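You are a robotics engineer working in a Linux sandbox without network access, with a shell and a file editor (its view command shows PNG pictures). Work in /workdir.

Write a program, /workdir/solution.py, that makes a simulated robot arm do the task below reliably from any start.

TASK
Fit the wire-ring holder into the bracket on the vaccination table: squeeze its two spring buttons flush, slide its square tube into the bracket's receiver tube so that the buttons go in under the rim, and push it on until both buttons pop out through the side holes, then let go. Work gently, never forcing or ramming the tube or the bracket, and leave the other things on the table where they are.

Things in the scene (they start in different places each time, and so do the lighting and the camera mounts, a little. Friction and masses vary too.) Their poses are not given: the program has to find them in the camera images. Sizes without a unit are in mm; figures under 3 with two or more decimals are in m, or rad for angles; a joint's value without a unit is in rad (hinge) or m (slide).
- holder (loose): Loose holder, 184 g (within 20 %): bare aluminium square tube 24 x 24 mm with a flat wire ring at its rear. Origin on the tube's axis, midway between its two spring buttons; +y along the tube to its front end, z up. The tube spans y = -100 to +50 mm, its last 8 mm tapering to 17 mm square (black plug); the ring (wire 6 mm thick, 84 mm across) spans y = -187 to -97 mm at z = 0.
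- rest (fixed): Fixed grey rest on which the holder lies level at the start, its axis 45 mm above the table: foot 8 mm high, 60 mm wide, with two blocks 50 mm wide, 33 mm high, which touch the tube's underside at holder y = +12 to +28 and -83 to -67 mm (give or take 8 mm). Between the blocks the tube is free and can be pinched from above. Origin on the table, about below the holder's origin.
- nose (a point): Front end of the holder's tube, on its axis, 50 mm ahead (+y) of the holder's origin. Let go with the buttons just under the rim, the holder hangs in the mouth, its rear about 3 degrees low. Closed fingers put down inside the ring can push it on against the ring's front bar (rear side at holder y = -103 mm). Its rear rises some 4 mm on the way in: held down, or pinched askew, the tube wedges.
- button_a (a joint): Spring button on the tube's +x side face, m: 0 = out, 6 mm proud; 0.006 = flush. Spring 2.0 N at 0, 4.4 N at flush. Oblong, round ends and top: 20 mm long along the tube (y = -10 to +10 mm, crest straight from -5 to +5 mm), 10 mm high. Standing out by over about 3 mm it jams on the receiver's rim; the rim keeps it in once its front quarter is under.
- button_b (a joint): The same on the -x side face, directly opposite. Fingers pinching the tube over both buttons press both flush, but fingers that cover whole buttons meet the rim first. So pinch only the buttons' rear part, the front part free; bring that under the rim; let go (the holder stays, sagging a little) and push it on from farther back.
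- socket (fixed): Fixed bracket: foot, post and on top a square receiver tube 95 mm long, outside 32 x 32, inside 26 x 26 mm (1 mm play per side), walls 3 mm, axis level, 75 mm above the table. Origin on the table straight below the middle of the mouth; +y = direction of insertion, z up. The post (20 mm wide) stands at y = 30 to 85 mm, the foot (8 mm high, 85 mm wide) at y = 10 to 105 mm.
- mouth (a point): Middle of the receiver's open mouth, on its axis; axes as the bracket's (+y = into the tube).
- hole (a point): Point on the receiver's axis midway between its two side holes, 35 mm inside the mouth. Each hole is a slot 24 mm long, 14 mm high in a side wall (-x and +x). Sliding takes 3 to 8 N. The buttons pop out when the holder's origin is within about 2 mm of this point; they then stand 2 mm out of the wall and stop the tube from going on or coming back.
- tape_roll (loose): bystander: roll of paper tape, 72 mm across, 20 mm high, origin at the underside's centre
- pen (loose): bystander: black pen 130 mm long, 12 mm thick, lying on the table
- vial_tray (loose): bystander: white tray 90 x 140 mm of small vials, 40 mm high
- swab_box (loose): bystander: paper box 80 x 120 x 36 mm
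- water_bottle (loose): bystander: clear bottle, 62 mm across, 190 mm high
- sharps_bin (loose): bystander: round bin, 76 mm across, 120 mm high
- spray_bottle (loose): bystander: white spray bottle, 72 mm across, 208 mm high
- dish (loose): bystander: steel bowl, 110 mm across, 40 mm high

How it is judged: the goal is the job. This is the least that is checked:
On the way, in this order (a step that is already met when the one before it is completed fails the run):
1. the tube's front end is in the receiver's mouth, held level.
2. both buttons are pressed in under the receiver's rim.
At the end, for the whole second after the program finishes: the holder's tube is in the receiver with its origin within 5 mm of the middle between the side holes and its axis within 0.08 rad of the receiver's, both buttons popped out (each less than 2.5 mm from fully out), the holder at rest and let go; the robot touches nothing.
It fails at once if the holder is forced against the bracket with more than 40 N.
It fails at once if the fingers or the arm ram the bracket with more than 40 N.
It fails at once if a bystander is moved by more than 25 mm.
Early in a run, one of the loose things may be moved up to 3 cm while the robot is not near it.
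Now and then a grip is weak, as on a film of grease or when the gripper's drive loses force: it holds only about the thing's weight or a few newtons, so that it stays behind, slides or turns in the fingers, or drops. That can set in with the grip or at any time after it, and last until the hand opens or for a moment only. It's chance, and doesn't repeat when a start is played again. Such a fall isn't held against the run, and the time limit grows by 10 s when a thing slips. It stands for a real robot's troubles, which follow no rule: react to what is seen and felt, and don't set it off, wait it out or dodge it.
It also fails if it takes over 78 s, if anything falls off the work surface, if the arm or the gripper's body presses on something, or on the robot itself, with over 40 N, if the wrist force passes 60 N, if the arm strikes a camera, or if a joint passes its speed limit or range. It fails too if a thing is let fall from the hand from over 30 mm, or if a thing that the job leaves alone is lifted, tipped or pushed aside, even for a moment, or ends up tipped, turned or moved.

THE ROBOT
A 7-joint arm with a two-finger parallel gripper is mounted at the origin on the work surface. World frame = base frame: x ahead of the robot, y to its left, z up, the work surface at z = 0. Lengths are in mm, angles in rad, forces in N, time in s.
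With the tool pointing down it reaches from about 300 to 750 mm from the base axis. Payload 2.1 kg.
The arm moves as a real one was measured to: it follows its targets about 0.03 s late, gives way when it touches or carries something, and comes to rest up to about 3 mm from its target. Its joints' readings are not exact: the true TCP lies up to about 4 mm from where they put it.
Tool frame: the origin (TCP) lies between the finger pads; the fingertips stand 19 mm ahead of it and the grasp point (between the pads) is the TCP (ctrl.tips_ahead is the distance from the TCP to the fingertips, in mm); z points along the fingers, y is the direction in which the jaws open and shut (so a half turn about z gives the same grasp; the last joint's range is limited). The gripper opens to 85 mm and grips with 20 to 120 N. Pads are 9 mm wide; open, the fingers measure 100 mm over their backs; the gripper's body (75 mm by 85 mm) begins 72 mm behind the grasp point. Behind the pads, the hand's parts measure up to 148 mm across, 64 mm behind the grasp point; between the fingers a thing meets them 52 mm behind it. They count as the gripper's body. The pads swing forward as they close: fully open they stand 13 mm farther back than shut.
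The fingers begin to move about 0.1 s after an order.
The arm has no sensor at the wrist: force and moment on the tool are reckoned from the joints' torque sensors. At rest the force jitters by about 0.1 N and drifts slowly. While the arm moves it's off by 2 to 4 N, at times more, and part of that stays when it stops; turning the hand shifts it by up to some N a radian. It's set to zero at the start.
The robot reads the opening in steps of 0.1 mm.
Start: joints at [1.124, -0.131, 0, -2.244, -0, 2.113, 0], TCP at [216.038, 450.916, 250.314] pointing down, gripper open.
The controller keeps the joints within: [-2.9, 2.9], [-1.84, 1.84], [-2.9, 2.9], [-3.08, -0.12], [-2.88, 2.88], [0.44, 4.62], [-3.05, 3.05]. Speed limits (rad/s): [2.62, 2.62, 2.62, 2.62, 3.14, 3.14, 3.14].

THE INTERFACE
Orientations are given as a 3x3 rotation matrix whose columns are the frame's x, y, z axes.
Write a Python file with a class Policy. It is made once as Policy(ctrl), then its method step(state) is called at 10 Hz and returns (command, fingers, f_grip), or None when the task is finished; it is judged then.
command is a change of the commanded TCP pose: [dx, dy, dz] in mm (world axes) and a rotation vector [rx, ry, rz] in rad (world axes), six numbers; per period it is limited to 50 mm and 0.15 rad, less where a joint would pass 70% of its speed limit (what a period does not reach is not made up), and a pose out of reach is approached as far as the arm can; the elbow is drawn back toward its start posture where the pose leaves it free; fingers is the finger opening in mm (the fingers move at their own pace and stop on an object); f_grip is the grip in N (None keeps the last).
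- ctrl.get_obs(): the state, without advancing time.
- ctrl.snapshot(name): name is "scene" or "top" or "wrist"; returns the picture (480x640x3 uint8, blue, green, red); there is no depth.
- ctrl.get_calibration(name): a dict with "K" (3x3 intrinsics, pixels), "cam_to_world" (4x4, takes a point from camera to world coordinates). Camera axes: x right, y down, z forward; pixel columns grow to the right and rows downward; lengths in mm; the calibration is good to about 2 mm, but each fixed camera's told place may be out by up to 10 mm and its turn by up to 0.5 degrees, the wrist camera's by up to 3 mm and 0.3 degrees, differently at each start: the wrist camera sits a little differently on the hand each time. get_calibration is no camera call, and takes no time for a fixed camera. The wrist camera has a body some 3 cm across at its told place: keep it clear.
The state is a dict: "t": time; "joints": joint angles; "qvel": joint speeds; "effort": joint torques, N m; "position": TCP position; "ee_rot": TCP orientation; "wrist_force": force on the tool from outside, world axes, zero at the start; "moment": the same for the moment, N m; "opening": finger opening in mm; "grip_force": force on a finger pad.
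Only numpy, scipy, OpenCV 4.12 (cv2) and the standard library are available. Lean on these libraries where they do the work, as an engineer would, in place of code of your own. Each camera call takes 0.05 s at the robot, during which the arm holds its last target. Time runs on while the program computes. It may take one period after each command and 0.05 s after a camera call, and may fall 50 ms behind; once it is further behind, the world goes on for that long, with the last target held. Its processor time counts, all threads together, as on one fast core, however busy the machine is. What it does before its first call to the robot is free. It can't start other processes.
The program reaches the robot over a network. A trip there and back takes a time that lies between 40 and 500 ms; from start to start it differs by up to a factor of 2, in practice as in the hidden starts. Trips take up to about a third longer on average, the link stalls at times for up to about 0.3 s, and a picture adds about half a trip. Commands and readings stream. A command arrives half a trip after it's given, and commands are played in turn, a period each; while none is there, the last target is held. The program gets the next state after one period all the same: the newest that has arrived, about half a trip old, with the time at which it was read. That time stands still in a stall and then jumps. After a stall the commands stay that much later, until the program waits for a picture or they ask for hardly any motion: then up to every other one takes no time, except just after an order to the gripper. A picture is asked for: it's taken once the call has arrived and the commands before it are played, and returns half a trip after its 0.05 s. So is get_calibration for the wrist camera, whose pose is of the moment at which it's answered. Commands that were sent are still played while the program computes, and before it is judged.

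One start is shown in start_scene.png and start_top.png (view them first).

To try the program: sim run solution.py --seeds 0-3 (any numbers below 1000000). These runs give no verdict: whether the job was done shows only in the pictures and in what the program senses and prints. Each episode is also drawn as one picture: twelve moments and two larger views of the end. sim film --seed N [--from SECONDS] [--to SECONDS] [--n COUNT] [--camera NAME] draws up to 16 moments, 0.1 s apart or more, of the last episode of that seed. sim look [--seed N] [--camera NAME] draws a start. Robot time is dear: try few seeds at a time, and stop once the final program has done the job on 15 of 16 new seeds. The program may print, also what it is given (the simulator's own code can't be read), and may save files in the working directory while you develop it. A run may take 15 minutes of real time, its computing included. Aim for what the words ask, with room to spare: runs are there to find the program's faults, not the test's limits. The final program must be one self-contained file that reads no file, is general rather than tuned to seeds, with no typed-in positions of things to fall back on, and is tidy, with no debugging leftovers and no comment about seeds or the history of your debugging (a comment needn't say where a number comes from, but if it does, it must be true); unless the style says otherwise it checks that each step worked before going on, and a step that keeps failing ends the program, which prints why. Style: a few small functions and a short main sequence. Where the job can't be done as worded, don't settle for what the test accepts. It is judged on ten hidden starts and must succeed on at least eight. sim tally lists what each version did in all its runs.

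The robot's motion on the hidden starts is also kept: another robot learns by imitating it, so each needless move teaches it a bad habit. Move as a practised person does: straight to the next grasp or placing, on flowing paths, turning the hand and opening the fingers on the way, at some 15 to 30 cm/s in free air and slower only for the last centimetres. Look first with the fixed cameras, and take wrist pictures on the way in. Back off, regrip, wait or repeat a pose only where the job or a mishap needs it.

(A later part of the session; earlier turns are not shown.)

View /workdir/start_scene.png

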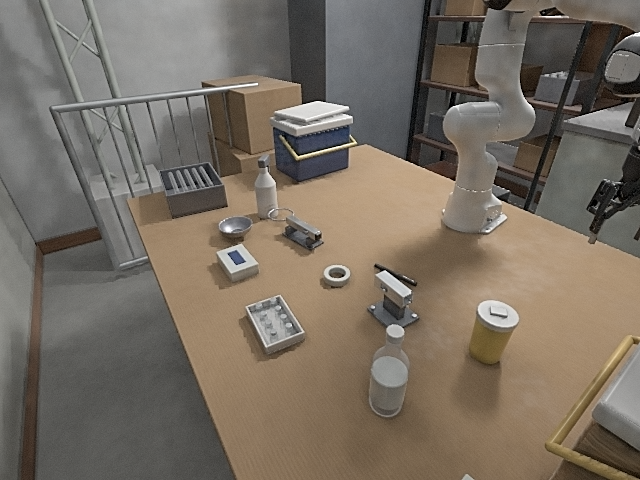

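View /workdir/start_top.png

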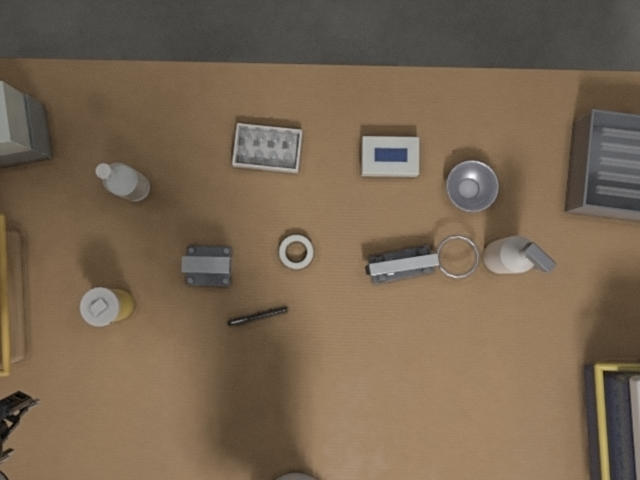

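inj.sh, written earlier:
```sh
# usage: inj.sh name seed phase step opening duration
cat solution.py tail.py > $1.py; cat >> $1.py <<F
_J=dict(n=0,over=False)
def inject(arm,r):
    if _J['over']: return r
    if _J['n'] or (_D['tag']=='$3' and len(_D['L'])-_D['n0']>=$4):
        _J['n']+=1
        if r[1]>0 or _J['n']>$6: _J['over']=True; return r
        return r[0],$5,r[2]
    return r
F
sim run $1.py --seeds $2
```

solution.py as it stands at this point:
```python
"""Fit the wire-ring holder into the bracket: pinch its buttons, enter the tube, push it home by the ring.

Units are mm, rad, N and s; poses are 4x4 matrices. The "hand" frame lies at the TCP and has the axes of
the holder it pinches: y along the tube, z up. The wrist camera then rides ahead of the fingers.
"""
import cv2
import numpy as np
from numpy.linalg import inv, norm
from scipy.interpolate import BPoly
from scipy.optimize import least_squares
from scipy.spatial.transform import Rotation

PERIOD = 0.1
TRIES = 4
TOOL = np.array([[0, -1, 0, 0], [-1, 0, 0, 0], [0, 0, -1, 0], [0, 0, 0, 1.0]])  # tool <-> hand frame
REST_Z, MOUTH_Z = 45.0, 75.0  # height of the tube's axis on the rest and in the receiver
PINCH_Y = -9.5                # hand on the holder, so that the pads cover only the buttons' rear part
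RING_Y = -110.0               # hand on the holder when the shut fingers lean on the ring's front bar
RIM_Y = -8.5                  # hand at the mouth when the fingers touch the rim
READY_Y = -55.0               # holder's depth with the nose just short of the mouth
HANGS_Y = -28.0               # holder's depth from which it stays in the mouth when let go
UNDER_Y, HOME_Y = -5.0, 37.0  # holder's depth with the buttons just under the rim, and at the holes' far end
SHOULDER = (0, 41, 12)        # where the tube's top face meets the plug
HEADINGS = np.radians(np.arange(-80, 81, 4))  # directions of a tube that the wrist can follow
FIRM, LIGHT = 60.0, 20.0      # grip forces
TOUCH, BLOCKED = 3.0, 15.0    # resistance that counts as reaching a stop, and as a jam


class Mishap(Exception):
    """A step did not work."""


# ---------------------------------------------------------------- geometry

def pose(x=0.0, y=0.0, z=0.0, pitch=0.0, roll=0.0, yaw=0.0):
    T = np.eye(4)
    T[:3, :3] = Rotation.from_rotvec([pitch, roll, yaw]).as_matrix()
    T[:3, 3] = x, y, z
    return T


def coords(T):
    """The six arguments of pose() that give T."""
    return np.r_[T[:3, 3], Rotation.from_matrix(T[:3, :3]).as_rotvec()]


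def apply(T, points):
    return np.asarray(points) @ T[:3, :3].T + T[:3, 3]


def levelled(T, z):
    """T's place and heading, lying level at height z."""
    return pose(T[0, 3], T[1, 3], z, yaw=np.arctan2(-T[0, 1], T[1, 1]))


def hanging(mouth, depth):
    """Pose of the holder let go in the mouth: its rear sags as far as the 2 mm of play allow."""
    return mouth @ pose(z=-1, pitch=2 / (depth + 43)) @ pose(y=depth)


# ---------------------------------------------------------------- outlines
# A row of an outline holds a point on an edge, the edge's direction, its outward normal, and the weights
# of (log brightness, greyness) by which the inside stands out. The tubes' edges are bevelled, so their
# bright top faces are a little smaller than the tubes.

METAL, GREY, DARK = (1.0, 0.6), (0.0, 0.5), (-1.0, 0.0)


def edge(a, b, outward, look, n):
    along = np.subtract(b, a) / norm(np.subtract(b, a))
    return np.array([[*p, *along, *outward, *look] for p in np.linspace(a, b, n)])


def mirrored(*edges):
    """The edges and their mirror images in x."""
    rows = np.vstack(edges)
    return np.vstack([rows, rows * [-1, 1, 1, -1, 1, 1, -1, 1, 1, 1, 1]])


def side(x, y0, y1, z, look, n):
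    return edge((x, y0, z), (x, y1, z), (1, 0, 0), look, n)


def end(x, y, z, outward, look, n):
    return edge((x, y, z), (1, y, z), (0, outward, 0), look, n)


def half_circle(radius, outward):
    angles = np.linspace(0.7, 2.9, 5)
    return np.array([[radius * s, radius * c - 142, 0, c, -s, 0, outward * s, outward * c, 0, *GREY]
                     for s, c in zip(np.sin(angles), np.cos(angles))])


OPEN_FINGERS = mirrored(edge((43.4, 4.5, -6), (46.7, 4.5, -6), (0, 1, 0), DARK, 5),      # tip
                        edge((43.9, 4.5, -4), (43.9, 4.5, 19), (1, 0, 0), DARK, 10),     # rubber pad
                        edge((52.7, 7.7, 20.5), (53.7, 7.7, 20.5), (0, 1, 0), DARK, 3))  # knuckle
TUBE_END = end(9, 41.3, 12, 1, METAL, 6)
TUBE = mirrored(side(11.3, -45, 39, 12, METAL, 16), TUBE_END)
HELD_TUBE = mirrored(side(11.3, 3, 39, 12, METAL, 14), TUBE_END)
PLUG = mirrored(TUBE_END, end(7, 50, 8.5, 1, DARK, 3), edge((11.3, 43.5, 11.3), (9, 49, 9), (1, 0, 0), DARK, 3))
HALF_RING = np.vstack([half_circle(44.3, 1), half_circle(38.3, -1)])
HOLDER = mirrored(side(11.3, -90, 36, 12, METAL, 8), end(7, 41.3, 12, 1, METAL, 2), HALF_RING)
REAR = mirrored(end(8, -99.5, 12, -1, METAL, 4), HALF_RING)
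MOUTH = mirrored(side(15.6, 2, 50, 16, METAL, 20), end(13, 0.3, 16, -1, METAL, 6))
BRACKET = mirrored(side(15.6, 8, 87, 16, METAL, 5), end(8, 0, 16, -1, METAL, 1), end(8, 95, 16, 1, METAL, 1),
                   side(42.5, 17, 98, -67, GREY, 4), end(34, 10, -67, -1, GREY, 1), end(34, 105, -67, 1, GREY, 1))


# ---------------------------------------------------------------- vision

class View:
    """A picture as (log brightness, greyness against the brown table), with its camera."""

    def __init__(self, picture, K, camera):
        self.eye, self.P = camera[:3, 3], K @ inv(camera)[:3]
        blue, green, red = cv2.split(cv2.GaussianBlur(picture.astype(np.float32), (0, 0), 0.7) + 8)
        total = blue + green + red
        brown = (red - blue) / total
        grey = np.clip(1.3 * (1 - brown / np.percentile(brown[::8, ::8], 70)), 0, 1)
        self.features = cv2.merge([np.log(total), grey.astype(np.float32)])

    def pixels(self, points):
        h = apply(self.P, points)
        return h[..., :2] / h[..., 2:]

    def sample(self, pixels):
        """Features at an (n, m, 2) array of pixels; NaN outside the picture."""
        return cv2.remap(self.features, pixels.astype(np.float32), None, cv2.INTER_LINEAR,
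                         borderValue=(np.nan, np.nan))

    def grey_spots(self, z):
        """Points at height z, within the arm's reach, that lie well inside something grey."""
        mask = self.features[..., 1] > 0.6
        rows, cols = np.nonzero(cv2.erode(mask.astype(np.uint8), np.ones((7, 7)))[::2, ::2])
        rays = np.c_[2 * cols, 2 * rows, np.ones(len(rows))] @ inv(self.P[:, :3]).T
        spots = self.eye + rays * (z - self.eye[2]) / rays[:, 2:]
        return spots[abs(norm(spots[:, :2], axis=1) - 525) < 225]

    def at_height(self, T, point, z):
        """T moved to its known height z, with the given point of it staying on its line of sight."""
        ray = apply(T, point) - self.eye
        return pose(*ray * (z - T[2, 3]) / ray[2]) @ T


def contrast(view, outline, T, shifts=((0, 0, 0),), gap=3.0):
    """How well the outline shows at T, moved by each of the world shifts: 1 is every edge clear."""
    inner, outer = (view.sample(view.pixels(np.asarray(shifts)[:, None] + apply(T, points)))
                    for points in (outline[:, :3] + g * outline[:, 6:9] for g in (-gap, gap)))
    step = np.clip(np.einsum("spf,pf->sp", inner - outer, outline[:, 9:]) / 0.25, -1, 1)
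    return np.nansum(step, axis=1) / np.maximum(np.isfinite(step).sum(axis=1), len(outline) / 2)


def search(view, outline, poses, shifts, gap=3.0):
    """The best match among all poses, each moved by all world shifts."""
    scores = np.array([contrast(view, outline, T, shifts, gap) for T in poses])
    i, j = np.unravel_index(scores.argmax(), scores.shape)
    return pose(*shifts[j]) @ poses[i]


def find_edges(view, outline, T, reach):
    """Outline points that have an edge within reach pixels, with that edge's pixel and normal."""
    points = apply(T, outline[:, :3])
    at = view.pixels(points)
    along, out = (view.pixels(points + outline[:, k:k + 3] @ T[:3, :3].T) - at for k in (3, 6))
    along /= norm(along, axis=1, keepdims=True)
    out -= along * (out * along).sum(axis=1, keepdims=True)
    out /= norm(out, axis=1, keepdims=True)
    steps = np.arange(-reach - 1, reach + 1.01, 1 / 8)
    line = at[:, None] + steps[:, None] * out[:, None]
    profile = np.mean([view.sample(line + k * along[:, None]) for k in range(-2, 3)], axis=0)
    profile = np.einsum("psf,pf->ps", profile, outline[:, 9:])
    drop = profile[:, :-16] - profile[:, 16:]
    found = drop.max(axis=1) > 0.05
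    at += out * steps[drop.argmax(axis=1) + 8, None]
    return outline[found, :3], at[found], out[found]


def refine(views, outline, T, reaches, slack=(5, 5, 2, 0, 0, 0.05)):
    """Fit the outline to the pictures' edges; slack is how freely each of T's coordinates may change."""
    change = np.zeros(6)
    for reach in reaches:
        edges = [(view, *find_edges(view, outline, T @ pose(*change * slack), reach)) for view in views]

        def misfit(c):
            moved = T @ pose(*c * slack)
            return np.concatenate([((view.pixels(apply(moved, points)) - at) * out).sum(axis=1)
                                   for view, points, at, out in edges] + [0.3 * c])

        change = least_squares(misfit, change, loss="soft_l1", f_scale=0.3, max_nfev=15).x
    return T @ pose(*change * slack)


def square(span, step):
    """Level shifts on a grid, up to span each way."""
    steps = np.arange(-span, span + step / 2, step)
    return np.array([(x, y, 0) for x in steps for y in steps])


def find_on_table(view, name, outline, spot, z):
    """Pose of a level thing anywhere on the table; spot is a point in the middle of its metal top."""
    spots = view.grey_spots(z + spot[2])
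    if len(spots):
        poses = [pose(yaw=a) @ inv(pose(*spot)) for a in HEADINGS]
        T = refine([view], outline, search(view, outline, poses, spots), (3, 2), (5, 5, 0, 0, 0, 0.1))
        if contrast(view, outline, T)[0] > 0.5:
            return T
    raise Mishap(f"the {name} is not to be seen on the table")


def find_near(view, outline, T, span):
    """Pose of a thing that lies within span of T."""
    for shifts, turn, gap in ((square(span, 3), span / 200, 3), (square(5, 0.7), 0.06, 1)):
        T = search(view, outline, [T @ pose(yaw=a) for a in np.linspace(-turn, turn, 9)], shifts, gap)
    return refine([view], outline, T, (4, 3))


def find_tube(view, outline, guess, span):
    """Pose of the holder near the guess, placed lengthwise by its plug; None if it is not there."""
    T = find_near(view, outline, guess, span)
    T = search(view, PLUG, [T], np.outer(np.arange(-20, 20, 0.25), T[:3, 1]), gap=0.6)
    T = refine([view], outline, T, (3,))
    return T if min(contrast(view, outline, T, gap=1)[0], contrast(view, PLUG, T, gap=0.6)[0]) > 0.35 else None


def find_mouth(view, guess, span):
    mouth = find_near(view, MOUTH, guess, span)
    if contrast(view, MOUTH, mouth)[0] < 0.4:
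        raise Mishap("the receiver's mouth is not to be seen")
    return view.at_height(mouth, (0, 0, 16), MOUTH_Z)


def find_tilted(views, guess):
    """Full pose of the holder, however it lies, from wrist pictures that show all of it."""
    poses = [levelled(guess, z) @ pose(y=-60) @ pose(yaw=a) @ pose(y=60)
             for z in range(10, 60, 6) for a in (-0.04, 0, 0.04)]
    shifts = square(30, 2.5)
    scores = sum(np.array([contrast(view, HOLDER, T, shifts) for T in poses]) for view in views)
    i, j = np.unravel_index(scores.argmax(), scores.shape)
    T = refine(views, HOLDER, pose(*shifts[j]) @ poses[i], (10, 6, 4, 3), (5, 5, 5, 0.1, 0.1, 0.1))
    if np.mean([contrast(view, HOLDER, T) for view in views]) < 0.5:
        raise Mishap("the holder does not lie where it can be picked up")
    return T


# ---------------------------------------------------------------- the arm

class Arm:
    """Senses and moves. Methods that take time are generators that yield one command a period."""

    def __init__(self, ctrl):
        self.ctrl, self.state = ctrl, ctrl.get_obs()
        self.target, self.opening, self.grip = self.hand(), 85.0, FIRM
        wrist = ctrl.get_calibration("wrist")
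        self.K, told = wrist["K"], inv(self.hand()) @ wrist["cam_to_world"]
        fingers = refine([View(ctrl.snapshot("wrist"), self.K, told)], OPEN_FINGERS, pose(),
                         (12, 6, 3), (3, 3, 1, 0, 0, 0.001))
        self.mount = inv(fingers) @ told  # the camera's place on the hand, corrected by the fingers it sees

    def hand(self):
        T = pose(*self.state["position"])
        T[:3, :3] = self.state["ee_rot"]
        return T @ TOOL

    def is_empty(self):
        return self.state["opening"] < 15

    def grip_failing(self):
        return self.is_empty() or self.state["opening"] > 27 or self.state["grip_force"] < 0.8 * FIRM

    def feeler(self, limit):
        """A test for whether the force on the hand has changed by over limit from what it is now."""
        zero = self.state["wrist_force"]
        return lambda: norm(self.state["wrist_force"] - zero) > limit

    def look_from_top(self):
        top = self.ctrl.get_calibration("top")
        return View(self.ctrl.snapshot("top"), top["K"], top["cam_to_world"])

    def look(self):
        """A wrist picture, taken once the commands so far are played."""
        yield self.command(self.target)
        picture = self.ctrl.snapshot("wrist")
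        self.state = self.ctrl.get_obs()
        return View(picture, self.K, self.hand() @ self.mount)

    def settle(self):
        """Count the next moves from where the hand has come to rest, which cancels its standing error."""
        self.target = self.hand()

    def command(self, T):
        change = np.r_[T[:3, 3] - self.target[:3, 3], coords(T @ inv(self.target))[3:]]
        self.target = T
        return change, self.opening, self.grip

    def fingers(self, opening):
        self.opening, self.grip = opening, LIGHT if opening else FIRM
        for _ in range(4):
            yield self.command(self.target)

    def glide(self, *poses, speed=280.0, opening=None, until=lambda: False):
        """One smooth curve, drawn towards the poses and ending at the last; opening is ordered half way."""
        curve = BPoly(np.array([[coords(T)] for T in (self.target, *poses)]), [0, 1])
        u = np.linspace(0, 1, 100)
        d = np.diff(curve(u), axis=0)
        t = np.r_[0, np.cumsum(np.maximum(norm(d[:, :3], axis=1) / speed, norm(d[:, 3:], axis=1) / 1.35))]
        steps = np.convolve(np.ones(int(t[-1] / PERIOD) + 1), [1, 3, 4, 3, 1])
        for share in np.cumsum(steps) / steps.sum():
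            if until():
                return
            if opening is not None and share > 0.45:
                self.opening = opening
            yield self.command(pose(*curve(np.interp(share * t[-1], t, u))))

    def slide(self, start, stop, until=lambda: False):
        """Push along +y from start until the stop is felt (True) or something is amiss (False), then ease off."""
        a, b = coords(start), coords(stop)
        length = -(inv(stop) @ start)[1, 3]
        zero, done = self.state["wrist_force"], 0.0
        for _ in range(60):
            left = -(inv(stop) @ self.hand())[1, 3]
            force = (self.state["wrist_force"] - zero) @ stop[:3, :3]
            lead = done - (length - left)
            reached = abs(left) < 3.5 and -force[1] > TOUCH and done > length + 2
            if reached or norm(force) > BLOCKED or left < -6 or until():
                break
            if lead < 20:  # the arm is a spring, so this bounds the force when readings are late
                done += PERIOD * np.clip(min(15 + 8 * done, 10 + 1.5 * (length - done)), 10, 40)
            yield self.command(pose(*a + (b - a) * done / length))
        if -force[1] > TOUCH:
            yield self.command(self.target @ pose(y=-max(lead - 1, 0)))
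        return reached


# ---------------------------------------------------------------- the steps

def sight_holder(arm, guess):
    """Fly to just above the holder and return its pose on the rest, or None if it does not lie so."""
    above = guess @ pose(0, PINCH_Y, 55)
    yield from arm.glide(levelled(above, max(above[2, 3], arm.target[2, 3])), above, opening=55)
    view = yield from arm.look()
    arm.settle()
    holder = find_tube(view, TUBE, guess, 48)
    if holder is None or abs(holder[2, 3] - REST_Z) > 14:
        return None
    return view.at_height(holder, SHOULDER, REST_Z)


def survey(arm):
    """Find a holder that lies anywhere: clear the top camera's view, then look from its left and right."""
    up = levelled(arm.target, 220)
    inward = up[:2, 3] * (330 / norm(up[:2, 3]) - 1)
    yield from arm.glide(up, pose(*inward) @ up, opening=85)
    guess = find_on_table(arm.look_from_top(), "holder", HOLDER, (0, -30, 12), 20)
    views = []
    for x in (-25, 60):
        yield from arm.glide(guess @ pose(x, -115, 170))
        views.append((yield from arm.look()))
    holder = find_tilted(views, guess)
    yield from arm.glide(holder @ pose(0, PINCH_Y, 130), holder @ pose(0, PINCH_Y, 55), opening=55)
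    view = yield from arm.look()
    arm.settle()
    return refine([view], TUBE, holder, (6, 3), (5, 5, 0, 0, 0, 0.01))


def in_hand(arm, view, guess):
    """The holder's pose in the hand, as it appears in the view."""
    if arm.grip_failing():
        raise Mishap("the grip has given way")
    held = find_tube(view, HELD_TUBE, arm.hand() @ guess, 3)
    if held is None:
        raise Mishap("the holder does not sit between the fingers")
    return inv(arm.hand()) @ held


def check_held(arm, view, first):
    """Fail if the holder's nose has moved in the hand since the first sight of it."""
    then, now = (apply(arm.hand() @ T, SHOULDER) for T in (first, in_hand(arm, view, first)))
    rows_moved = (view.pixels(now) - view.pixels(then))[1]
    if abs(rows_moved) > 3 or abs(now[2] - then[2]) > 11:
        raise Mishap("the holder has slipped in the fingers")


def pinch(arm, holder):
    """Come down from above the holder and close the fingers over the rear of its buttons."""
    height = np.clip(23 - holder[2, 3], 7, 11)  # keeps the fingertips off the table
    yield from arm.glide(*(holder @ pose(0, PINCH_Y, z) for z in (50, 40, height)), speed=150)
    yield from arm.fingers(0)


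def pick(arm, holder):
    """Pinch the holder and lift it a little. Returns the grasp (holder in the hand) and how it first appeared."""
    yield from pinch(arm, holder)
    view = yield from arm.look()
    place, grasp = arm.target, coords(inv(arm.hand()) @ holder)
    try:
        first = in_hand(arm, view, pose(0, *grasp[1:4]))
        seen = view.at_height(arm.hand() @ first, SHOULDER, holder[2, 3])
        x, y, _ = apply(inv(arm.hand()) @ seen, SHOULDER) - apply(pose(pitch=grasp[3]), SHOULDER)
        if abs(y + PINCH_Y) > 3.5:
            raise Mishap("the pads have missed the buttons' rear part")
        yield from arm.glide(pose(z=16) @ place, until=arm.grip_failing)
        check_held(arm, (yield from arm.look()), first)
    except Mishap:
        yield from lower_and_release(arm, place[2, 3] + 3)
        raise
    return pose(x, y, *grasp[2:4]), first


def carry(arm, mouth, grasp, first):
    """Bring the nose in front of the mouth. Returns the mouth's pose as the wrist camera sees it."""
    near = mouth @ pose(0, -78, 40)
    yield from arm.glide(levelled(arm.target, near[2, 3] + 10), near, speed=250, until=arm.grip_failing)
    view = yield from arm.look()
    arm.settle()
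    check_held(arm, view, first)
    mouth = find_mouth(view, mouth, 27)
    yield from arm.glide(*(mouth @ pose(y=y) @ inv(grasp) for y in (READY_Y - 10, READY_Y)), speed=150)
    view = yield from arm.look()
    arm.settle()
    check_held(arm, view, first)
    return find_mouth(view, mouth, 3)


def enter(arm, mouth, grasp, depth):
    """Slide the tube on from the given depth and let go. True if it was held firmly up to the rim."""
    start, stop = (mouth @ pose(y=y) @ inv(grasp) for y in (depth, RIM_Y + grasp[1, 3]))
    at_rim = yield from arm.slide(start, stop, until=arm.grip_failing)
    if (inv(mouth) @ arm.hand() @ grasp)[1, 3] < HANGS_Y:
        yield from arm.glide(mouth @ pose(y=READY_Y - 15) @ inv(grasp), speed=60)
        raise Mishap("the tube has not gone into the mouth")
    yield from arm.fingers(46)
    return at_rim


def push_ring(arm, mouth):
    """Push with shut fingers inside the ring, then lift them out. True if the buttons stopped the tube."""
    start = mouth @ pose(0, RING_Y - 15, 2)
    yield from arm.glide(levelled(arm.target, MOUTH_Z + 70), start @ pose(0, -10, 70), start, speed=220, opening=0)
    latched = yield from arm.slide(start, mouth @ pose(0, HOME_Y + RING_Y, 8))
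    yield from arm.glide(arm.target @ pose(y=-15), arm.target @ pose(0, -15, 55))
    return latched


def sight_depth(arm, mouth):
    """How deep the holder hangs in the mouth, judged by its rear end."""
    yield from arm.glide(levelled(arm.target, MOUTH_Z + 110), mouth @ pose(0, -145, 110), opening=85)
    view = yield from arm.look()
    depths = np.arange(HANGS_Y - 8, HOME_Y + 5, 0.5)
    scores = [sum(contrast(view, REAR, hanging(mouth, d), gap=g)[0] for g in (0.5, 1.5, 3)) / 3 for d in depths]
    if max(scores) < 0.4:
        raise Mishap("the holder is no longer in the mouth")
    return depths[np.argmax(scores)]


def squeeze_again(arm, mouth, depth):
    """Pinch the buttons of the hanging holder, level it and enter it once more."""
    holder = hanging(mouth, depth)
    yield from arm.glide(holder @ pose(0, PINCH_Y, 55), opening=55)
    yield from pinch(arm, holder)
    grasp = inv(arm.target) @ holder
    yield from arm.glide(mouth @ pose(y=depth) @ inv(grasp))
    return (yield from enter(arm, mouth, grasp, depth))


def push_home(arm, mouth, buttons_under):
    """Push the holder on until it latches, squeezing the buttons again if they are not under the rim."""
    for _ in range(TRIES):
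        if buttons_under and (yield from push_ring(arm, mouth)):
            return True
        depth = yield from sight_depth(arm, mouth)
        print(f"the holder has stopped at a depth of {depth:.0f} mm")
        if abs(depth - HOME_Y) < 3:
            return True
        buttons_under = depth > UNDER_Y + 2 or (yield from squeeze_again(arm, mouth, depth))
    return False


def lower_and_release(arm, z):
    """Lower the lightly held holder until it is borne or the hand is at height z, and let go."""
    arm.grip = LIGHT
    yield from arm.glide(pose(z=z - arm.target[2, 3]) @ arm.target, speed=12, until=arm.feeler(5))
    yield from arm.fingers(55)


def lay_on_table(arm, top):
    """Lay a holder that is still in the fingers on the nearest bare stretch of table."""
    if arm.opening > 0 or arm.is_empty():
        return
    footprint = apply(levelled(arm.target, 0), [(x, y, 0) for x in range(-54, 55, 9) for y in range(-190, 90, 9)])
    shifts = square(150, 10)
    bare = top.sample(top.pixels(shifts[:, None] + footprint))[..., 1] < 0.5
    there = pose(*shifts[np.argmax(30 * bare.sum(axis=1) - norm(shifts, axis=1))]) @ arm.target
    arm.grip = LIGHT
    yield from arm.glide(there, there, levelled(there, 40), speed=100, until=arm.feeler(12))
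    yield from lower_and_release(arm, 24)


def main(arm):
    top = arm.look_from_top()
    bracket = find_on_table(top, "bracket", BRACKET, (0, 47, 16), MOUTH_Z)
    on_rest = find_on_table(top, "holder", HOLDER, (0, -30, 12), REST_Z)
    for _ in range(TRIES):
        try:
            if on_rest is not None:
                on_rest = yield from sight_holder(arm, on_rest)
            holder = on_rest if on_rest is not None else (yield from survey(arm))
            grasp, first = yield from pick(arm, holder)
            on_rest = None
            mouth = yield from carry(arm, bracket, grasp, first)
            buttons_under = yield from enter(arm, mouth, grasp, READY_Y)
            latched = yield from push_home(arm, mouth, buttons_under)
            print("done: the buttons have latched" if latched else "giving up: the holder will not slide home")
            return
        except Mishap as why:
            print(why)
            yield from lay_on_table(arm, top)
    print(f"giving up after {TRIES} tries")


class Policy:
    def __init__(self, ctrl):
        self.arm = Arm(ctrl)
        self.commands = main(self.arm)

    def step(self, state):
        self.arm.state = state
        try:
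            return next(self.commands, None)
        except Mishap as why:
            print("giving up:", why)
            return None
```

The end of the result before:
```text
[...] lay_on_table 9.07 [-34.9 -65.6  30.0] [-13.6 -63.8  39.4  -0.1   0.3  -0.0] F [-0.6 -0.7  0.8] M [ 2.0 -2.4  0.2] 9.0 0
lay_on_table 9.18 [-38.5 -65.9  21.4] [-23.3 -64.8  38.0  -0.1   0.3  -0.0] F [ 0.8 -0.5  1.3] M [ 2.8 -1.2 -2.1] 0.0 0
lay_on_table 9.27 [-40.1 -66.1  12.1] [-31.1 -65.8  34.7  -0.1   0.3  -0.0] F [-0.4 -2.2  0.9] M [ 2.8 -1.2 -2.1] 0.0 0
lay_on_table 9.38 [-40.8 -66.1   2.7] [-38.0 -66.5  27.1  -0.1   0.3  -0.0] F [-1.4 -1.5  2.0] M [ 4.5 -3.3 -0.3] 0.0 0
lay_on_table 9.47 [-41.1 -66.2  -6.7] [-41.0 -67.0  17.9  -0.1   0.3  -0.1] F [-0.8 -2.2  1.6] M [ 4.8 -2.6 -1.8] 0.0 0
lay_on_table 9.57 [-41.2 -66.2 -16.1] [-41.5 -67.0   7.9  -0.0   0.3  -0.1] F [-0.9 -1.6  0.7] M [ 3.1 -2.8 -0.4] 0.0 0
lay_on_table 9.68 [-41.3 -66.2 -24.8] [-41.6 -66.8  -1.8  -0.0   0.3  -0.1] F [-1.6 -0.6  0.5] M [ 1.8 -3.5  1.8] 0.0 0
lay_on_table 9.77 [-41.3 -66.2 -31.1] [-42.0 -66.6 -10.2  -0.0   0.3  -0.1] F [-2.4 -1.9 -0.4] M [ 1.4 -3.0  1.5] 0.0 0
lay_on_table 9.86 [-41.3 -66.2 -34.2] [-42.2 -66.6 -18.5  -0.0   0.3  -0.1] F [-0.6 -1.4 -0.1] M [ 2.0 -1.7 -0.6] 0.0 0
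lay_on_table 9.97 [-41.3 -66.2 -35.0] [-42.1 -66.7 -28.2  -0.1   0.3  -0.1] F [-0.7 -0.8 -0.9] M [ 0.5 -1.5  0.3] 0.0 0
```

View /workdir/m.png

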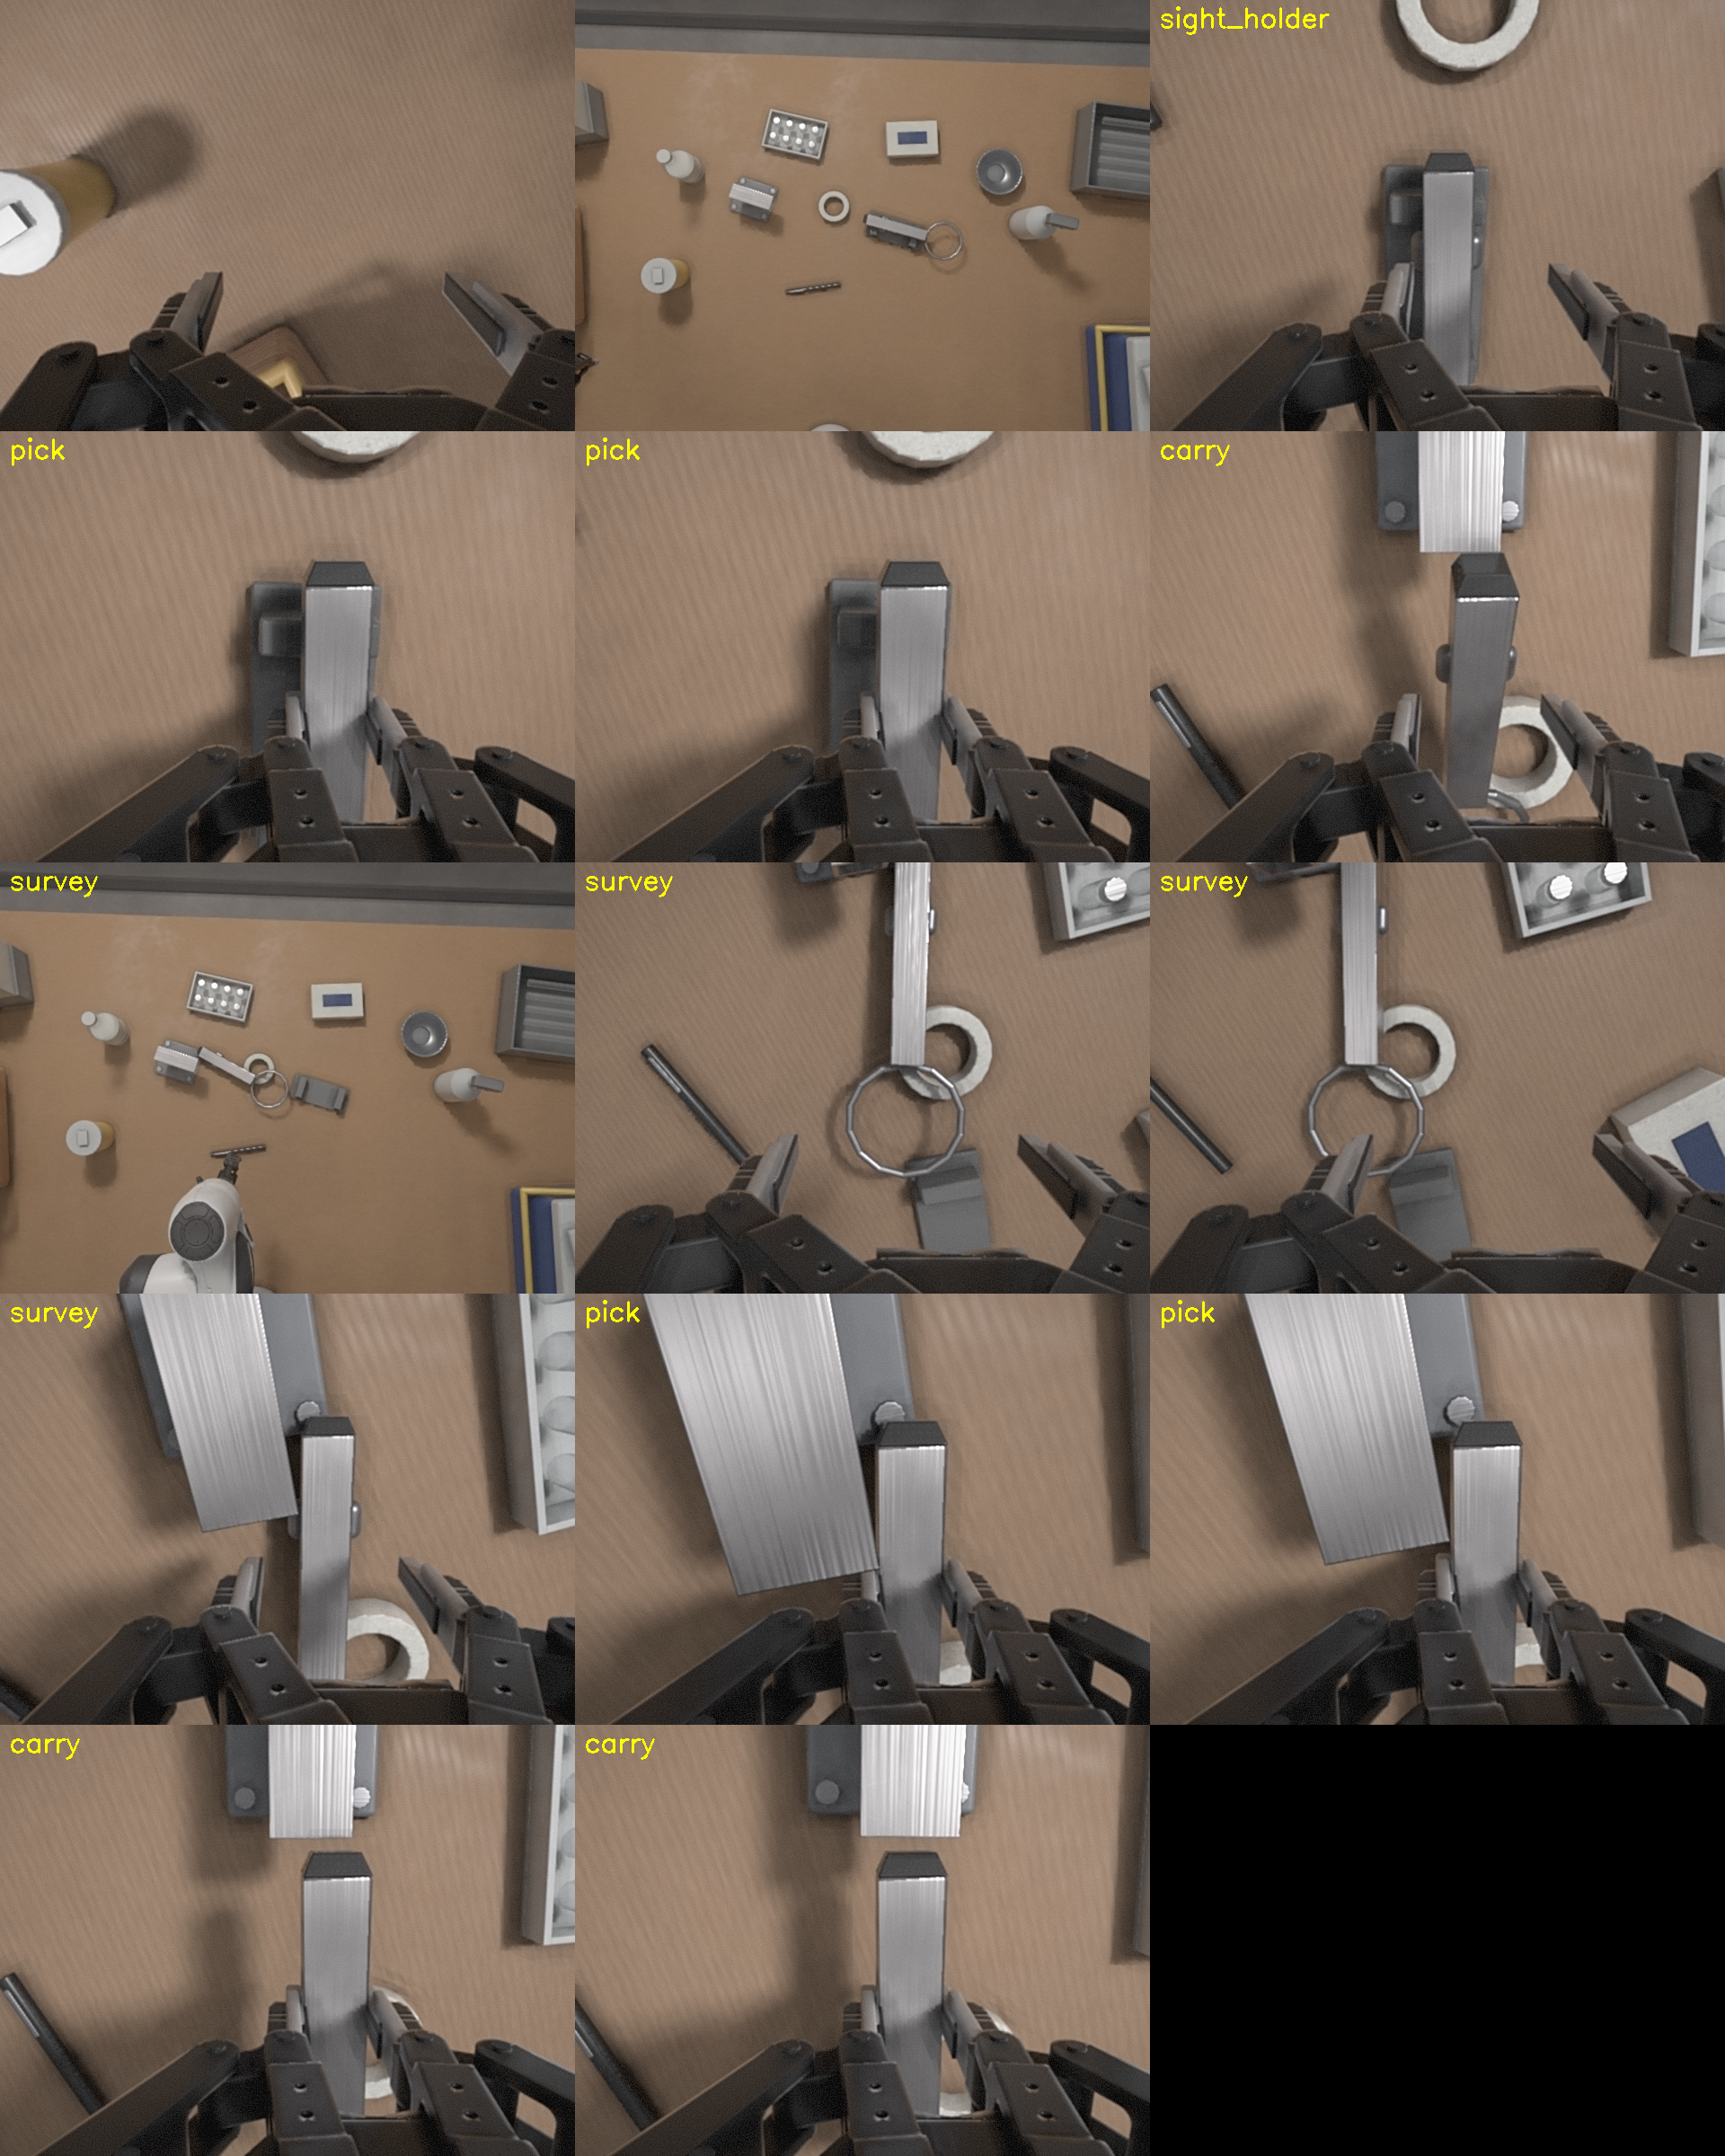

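```bash
cd /workdir; python3 - <<'E'
s=open('solution.py').read()
def rep(a,b):
    global s
    assert a in s,a
    s=s.replace(a,b)
def cut(a,b,new):
    global s
    i=s.index(a);j=s.index(b,i);s=s[:i]+new+s[j:]
cut('    def feeler','    def look_from_top','''    def borne_or_lost(self, limit):
        """A test for whether the force on the hand has changed by over limit since now, or the hand is empty."""
        zero = self.state["wrist_force"]
        return lambda: norm(self.state["wrist_force"] - zero) > limit or self.is_empty()

''')
rep('arm.feeler','arm.borne_or_lost')
cut('    def fingers','    def glide','''    def fingers(self, opening):
        """Open or close, holding still until the fingers are well on their way."""
        before = self.state["opening"]
        self.opening, self.grip = opening, LIGHT if opening else FIRM
        for k in range(15):
            yield self.command(self.target)
            if k >= 3 and abs(self.state["opening"] - before) > 12:
                break

''')
rep('for x in (-25, 60):','for x in (-35, 45):')
rep('pose(x, -115, 170)','pose(x, -88, 190)')
rep('def survey(arm):','def survey(arm, bracket):')
rep('yield from survey(arm)','yield from survey(arm, bracket)')
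rep('''    holder = find_tilted(views, guess)
''','''    holder = find_tilted(views, guess)
    x, y, _ = apply(inv(bracket) @ holder, (0, PINCH_Y, 0))
    if abs(x) < 80 and y > -20:
        raise Mishap("the holder lies too close to the bracket for the hand")
''')
rep('''    yield from arm.glide(levelled(arm.target, near[2, 3] + 10), near, speed=250, until=arm.grip_failing)
''','''    ahead = (inv(near) @ arm.target)[1, 3]
    if ahead > 0:  # a fallen holder's nose may lie under the receiver
        yield from arm.glide(pose(z=10) @ arm.target, pose(*-ahead * near[:2, 1], 10) @ arm.target, speed=100)
    yield from arm.glide(levelled(arm.target, near[2, 3] + 10), near, speed=250, until=arm.grip_failing)
''')
rep('''    yield from arm.glide(pose(z=z - arm.target[2, 3]) @ arm.target, speed=12, until=arm.borne_or_lost(5))
''','''    if arm.target[2, 3] > z:
        yield from arm.glide(pose(z=z - arm.target[2, 3]) @ arm.target, speed=12, until=arm.borne_or_lost(5))
''')
rep('''            if until():
                return
''','''            if until():
                break
''')
open('solution.py','w').write(s)
E
cat > t5.py <<'E'
from solution import *
import pickle,glob
rng=np.random.default_rng(0);bad=n=0;w=np.zeros(2)
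for f in glob.glob('d/e_*.pkl'):
    L,I,B=pickle.load(open(f,'rb'))
    _,im,K,cam,h=I[2];v=View(im,K,cam);H=v.at_height(find_tube(v,TUBE,levelled(h,45)@pose(y=9.5),48),SHOULDER,45)
    _,im,K,cam,h=[i for i in I if i[0]=='carry'][-2];v2=View(im,K,cam);M=find_mouth(v2,B,6)
    for k in range(10):
        T=find_tube(v,TUBE,H@pose(*rng.uniform(-38,38,2),yaw=rng.uniform(-.2,.2)),48)
        e=99 if T is None else norm((inv(H)@v.at_height(T,SHOULDER,45))[:2,3])
        e2=norm((inv(M)@find_mouth(v2,M@pose(*rng.uniform(-20,20,2),yaw=rng.uniform(-.06,.06)),27))[:2,3]);n+=1
        w=np.maximum(w,[e,e2])
        if max(e,e2)>1.5: print(f,e,e2)
print(n,w)
E
python3 t5.py
sh inj.sh ia 23 carry 3 29 999 ; sh inj.sh ib 24 enter 1 29 999
cat solution.py tail.py > ic.py; cat >> ic.py <<'E'
_sh=sight_holder
def sight_holder(arm,g): return (yield from _sh(arm,g@pose(24,-18,yaw=.1) if not _D.get('sight_holder') else g))
_m=main
def main(arm):
    yield from _m(arm)
    yield from arm.glide(_D['B']@pose(19,-30,55)); yield from arm.look()
    cv2.imwrite('d/end_%d.png'%_D['id'],_D['I'][-1][1])
E
sim run ic.py --seeds 25-26;python3 -c "
import cv2,glob,numpy as np
cv2.imwrite('m.png',np.hstack([cv2.resize(cv2.imread(f)[40:240,220:420],None,fx=4,fy=4,interpolation=2) for f in glob.glob('d/end*')]))"
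```

View /workdir/m.png

```text
130 [0.03333231 0.13341572]
seed 23: ran (30.2 s, 0.87 s of it while the program computed)
  peaks (forces smoothed over 0.04 s; joint_speed as a share of its limit): {'wrist_N': 9.02, 'joint_speed': 0.38}
  printed:
    ID 81610 mount [-20.2  69.9 149.8]
        tube (array([-5.4,  2.2,  5. ]), '0.97 0.98')
    4.1 sight_holder [ 534.  -126.7   45.     0.     0.   -12.1]
        tube (array([-0.2,  0.8, -1.5]), '1.00 1.00')
        tube (array([-0. , -0.2, -0.2]), '1.00 1.00')
    6.4 pick [-0.4  9.8 -7.6 -0.   0.   0. ] open 21.4
    the grip has given way
    11.4 lower_and_release [ 444.6 -109.9   26.1   -0.    -0.1  -13.1]
    17.0 survey [446.4 -94.   14.1   0.9  -1.1 -10.2]
        tube (array([-0.8,  0.6,  2. ]), '1.00 0.67')
        tube (array([ 0. , -0.1, -0.4]), '1.00 0.88')
    19.3 pick [ -0.6   9.6 -10.3   0.    0.    0. ] open 21.1
        tube (array([ 0.4, -0.3, -2.4]), '1.00 1.00')
        mouth [-6.3  0.   0.   0.   0.   1. ] 1.00
        tube (array([ 0.3, -0.3, -1.9]), '1.00 1.00')
        mouth [-0.3  1.5  0.   0.   0.  -0.3] 1.00
    24.6 enter [ 0.2 -7.7 11.5 -0.2 -0.1  0. ]
    28.8 push_ring True 37.8
    done: the buttons have latched
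seed 23 drawn, picture: /workdir/pics/film_26_23.png
1 run
seed 24: ran (39.32 s, 2.2 s of it while the program computed)
  peaks (forces smoothed over 0.04 s; joint_speed as a share of its limit): {'wrist_N': 7.81, 'joint_speed': 0.4}
  printed:
    ID 82604 mount [-17.1  66.8 153.3]
        tube (array([  5.5, -11.8,  -0.2]), '1.00 0.80')
    4.4 sight_holder [ 526.6 -149.2   45.     0.     0.   -16.7]
        tube (array([-0.2,  0.2, -2.2]), '1.00 0.92')
        tube (array([ 0.1, -0.1,  0.1]), '1.00 0.95')
    6.8 pick [-0.4  9.3 -7.7 -0.   0.   0. ] open 21.4
        tube (array([-0.3,  0.1,  2. ]), '0.99 0.66')
        mouth [  3.8 -12.8   0.    0.    0.   -0.1] 1.00
        tube (array([-0.3,  0.2,  2.2]), '0.99 0.79')
        mouth [ 0.1 -1.   0.   0.   0.  -0.1] 1.00
    the tube has not gone into the mouth
    14.8 lower_and_release [432.8  53.8  25.8  -0.1   0.1   0.3]
    20.4 survey [523.1  77.6  12.    0.1   1.4  -0.9]
        tube None
    22.5 lower_and_release [522.   68.   23.    0.1   1.6  -1.1]
    the holder does not sit between the fingers
    28.4 survey [520.8  77.5  12.1   0.1   1.6  -0. ]
        tube None
    30.2 lower_and_release [519.9  68.1  22.9   0.1   1.7  -0.2]
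    the holder does not sit between the fingers
    36.1 survey [518.5  77.9  12.7   0.3   1.7   0.5]
        tube None
    37.9 lower_and_release [518.5  68.3  23.2   0.3   1.7   0.4]
    the holder does not sit between the fingers
    giving up after 4 tries
seed 24 drawn, picture: /workdir/pics/film_27_24.png
1 run
seed 25: ran (22.59 s, 0.7 s of it while the program computed)
  peaks (forces smoothed over 0.04 s; joint_speed as a share of its limit): {'wrist_N': 6.27, 'joint_speed': 0.3}
  printed:
    ID 1848 mount [-17.8  70.2 151.6]
        tube (array([-16.4,  18.9,   4.6]), '0.97 0.89')
    4.5 sight_holder [ 461.8 -196.1   45.     0.     0.    14.9]
    6.6 lower_and_release [ 463.4 -204.3   51.6    0.2    0.1   15.1]
    the grip has given way
        tube (array([-2.6,  0.9,  1.6]), '0.98 0.68')
    7.7 sight_holder [ 460.2 -195.8   45.     0.     0.    16.3]
        tube (array([-1.6,  0.8,  6.3]), '0.90 0.50')
        tube (array([-1.8,  1.2,  9.3]), '0.52 0.36')
    10.3 pick [-0.9 10.  -7.9  0.1  0.   0. ] open 21.4
        tube (array([ 1.1, -0.6, -4. ]), '0.91 0.81')
        mouth [ 4.2  2.3  0.   0.   0.  -0.2] 0.99
        tube (array([0.1, 0. , 0.7]), '0.93 0.96')
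        mouth [ 0.7 -0.6  0.   0.   0.   0. ] 0.99
    16.0 enter [ 1.2 -7.1  9.1 -0.3 -0.1  0.1]
    20.2 push_ring True 37.6
    done: the buttons have latched
seed 26: ran (19.25 s, 0.64 s of it while the program computed)
  peaks (forces smoothed over 0.04 s; joint_speed as a share of its limit): {'wrist_N': 8.42, 'joint_speed': 0.27}
  printed:
    ID 57860 mount [-19.   71.6 151.6]
        tube (array([-10.6,  15. ,   5.5]), '1.00 0.69')
    4.5 sight_holder [ 546.9 -161.4   45.     0.     0.   -14. ]
        tube (array([-0.4,  2.1,  3.4]), '0.99 0.69')
        tube (array([ 0.2, -0.6, -4.6]), '0.94 0.86')
    6.8 pick [ 0.1 10.6 -7.2 -0.   0.   0. ] open 21.5
        tube (array([ 0.1, -0.7, -3.8]), '0.88 0.96')
        mouth [ 6.  -5.6  0.   0.   0.   0.6] 1.00
        tube (array([ 0.1, -0.5, -3.4]), '0.89 0.96')
        mouth [ 0.1 -0.8  0.   0.   0.  -0.3] 1.00
    12.2 enter [ 0.6 -7.   7.8 -0.1 -0.   0.2]
    16.8 push_ring True 38.3
    done: the buttons have latched
seed 25 drawn, picture: /workdir/pics/film_29_25.png
seed 26 drawn, picture: /workdir/pics/film_29_26.png
2 run
```

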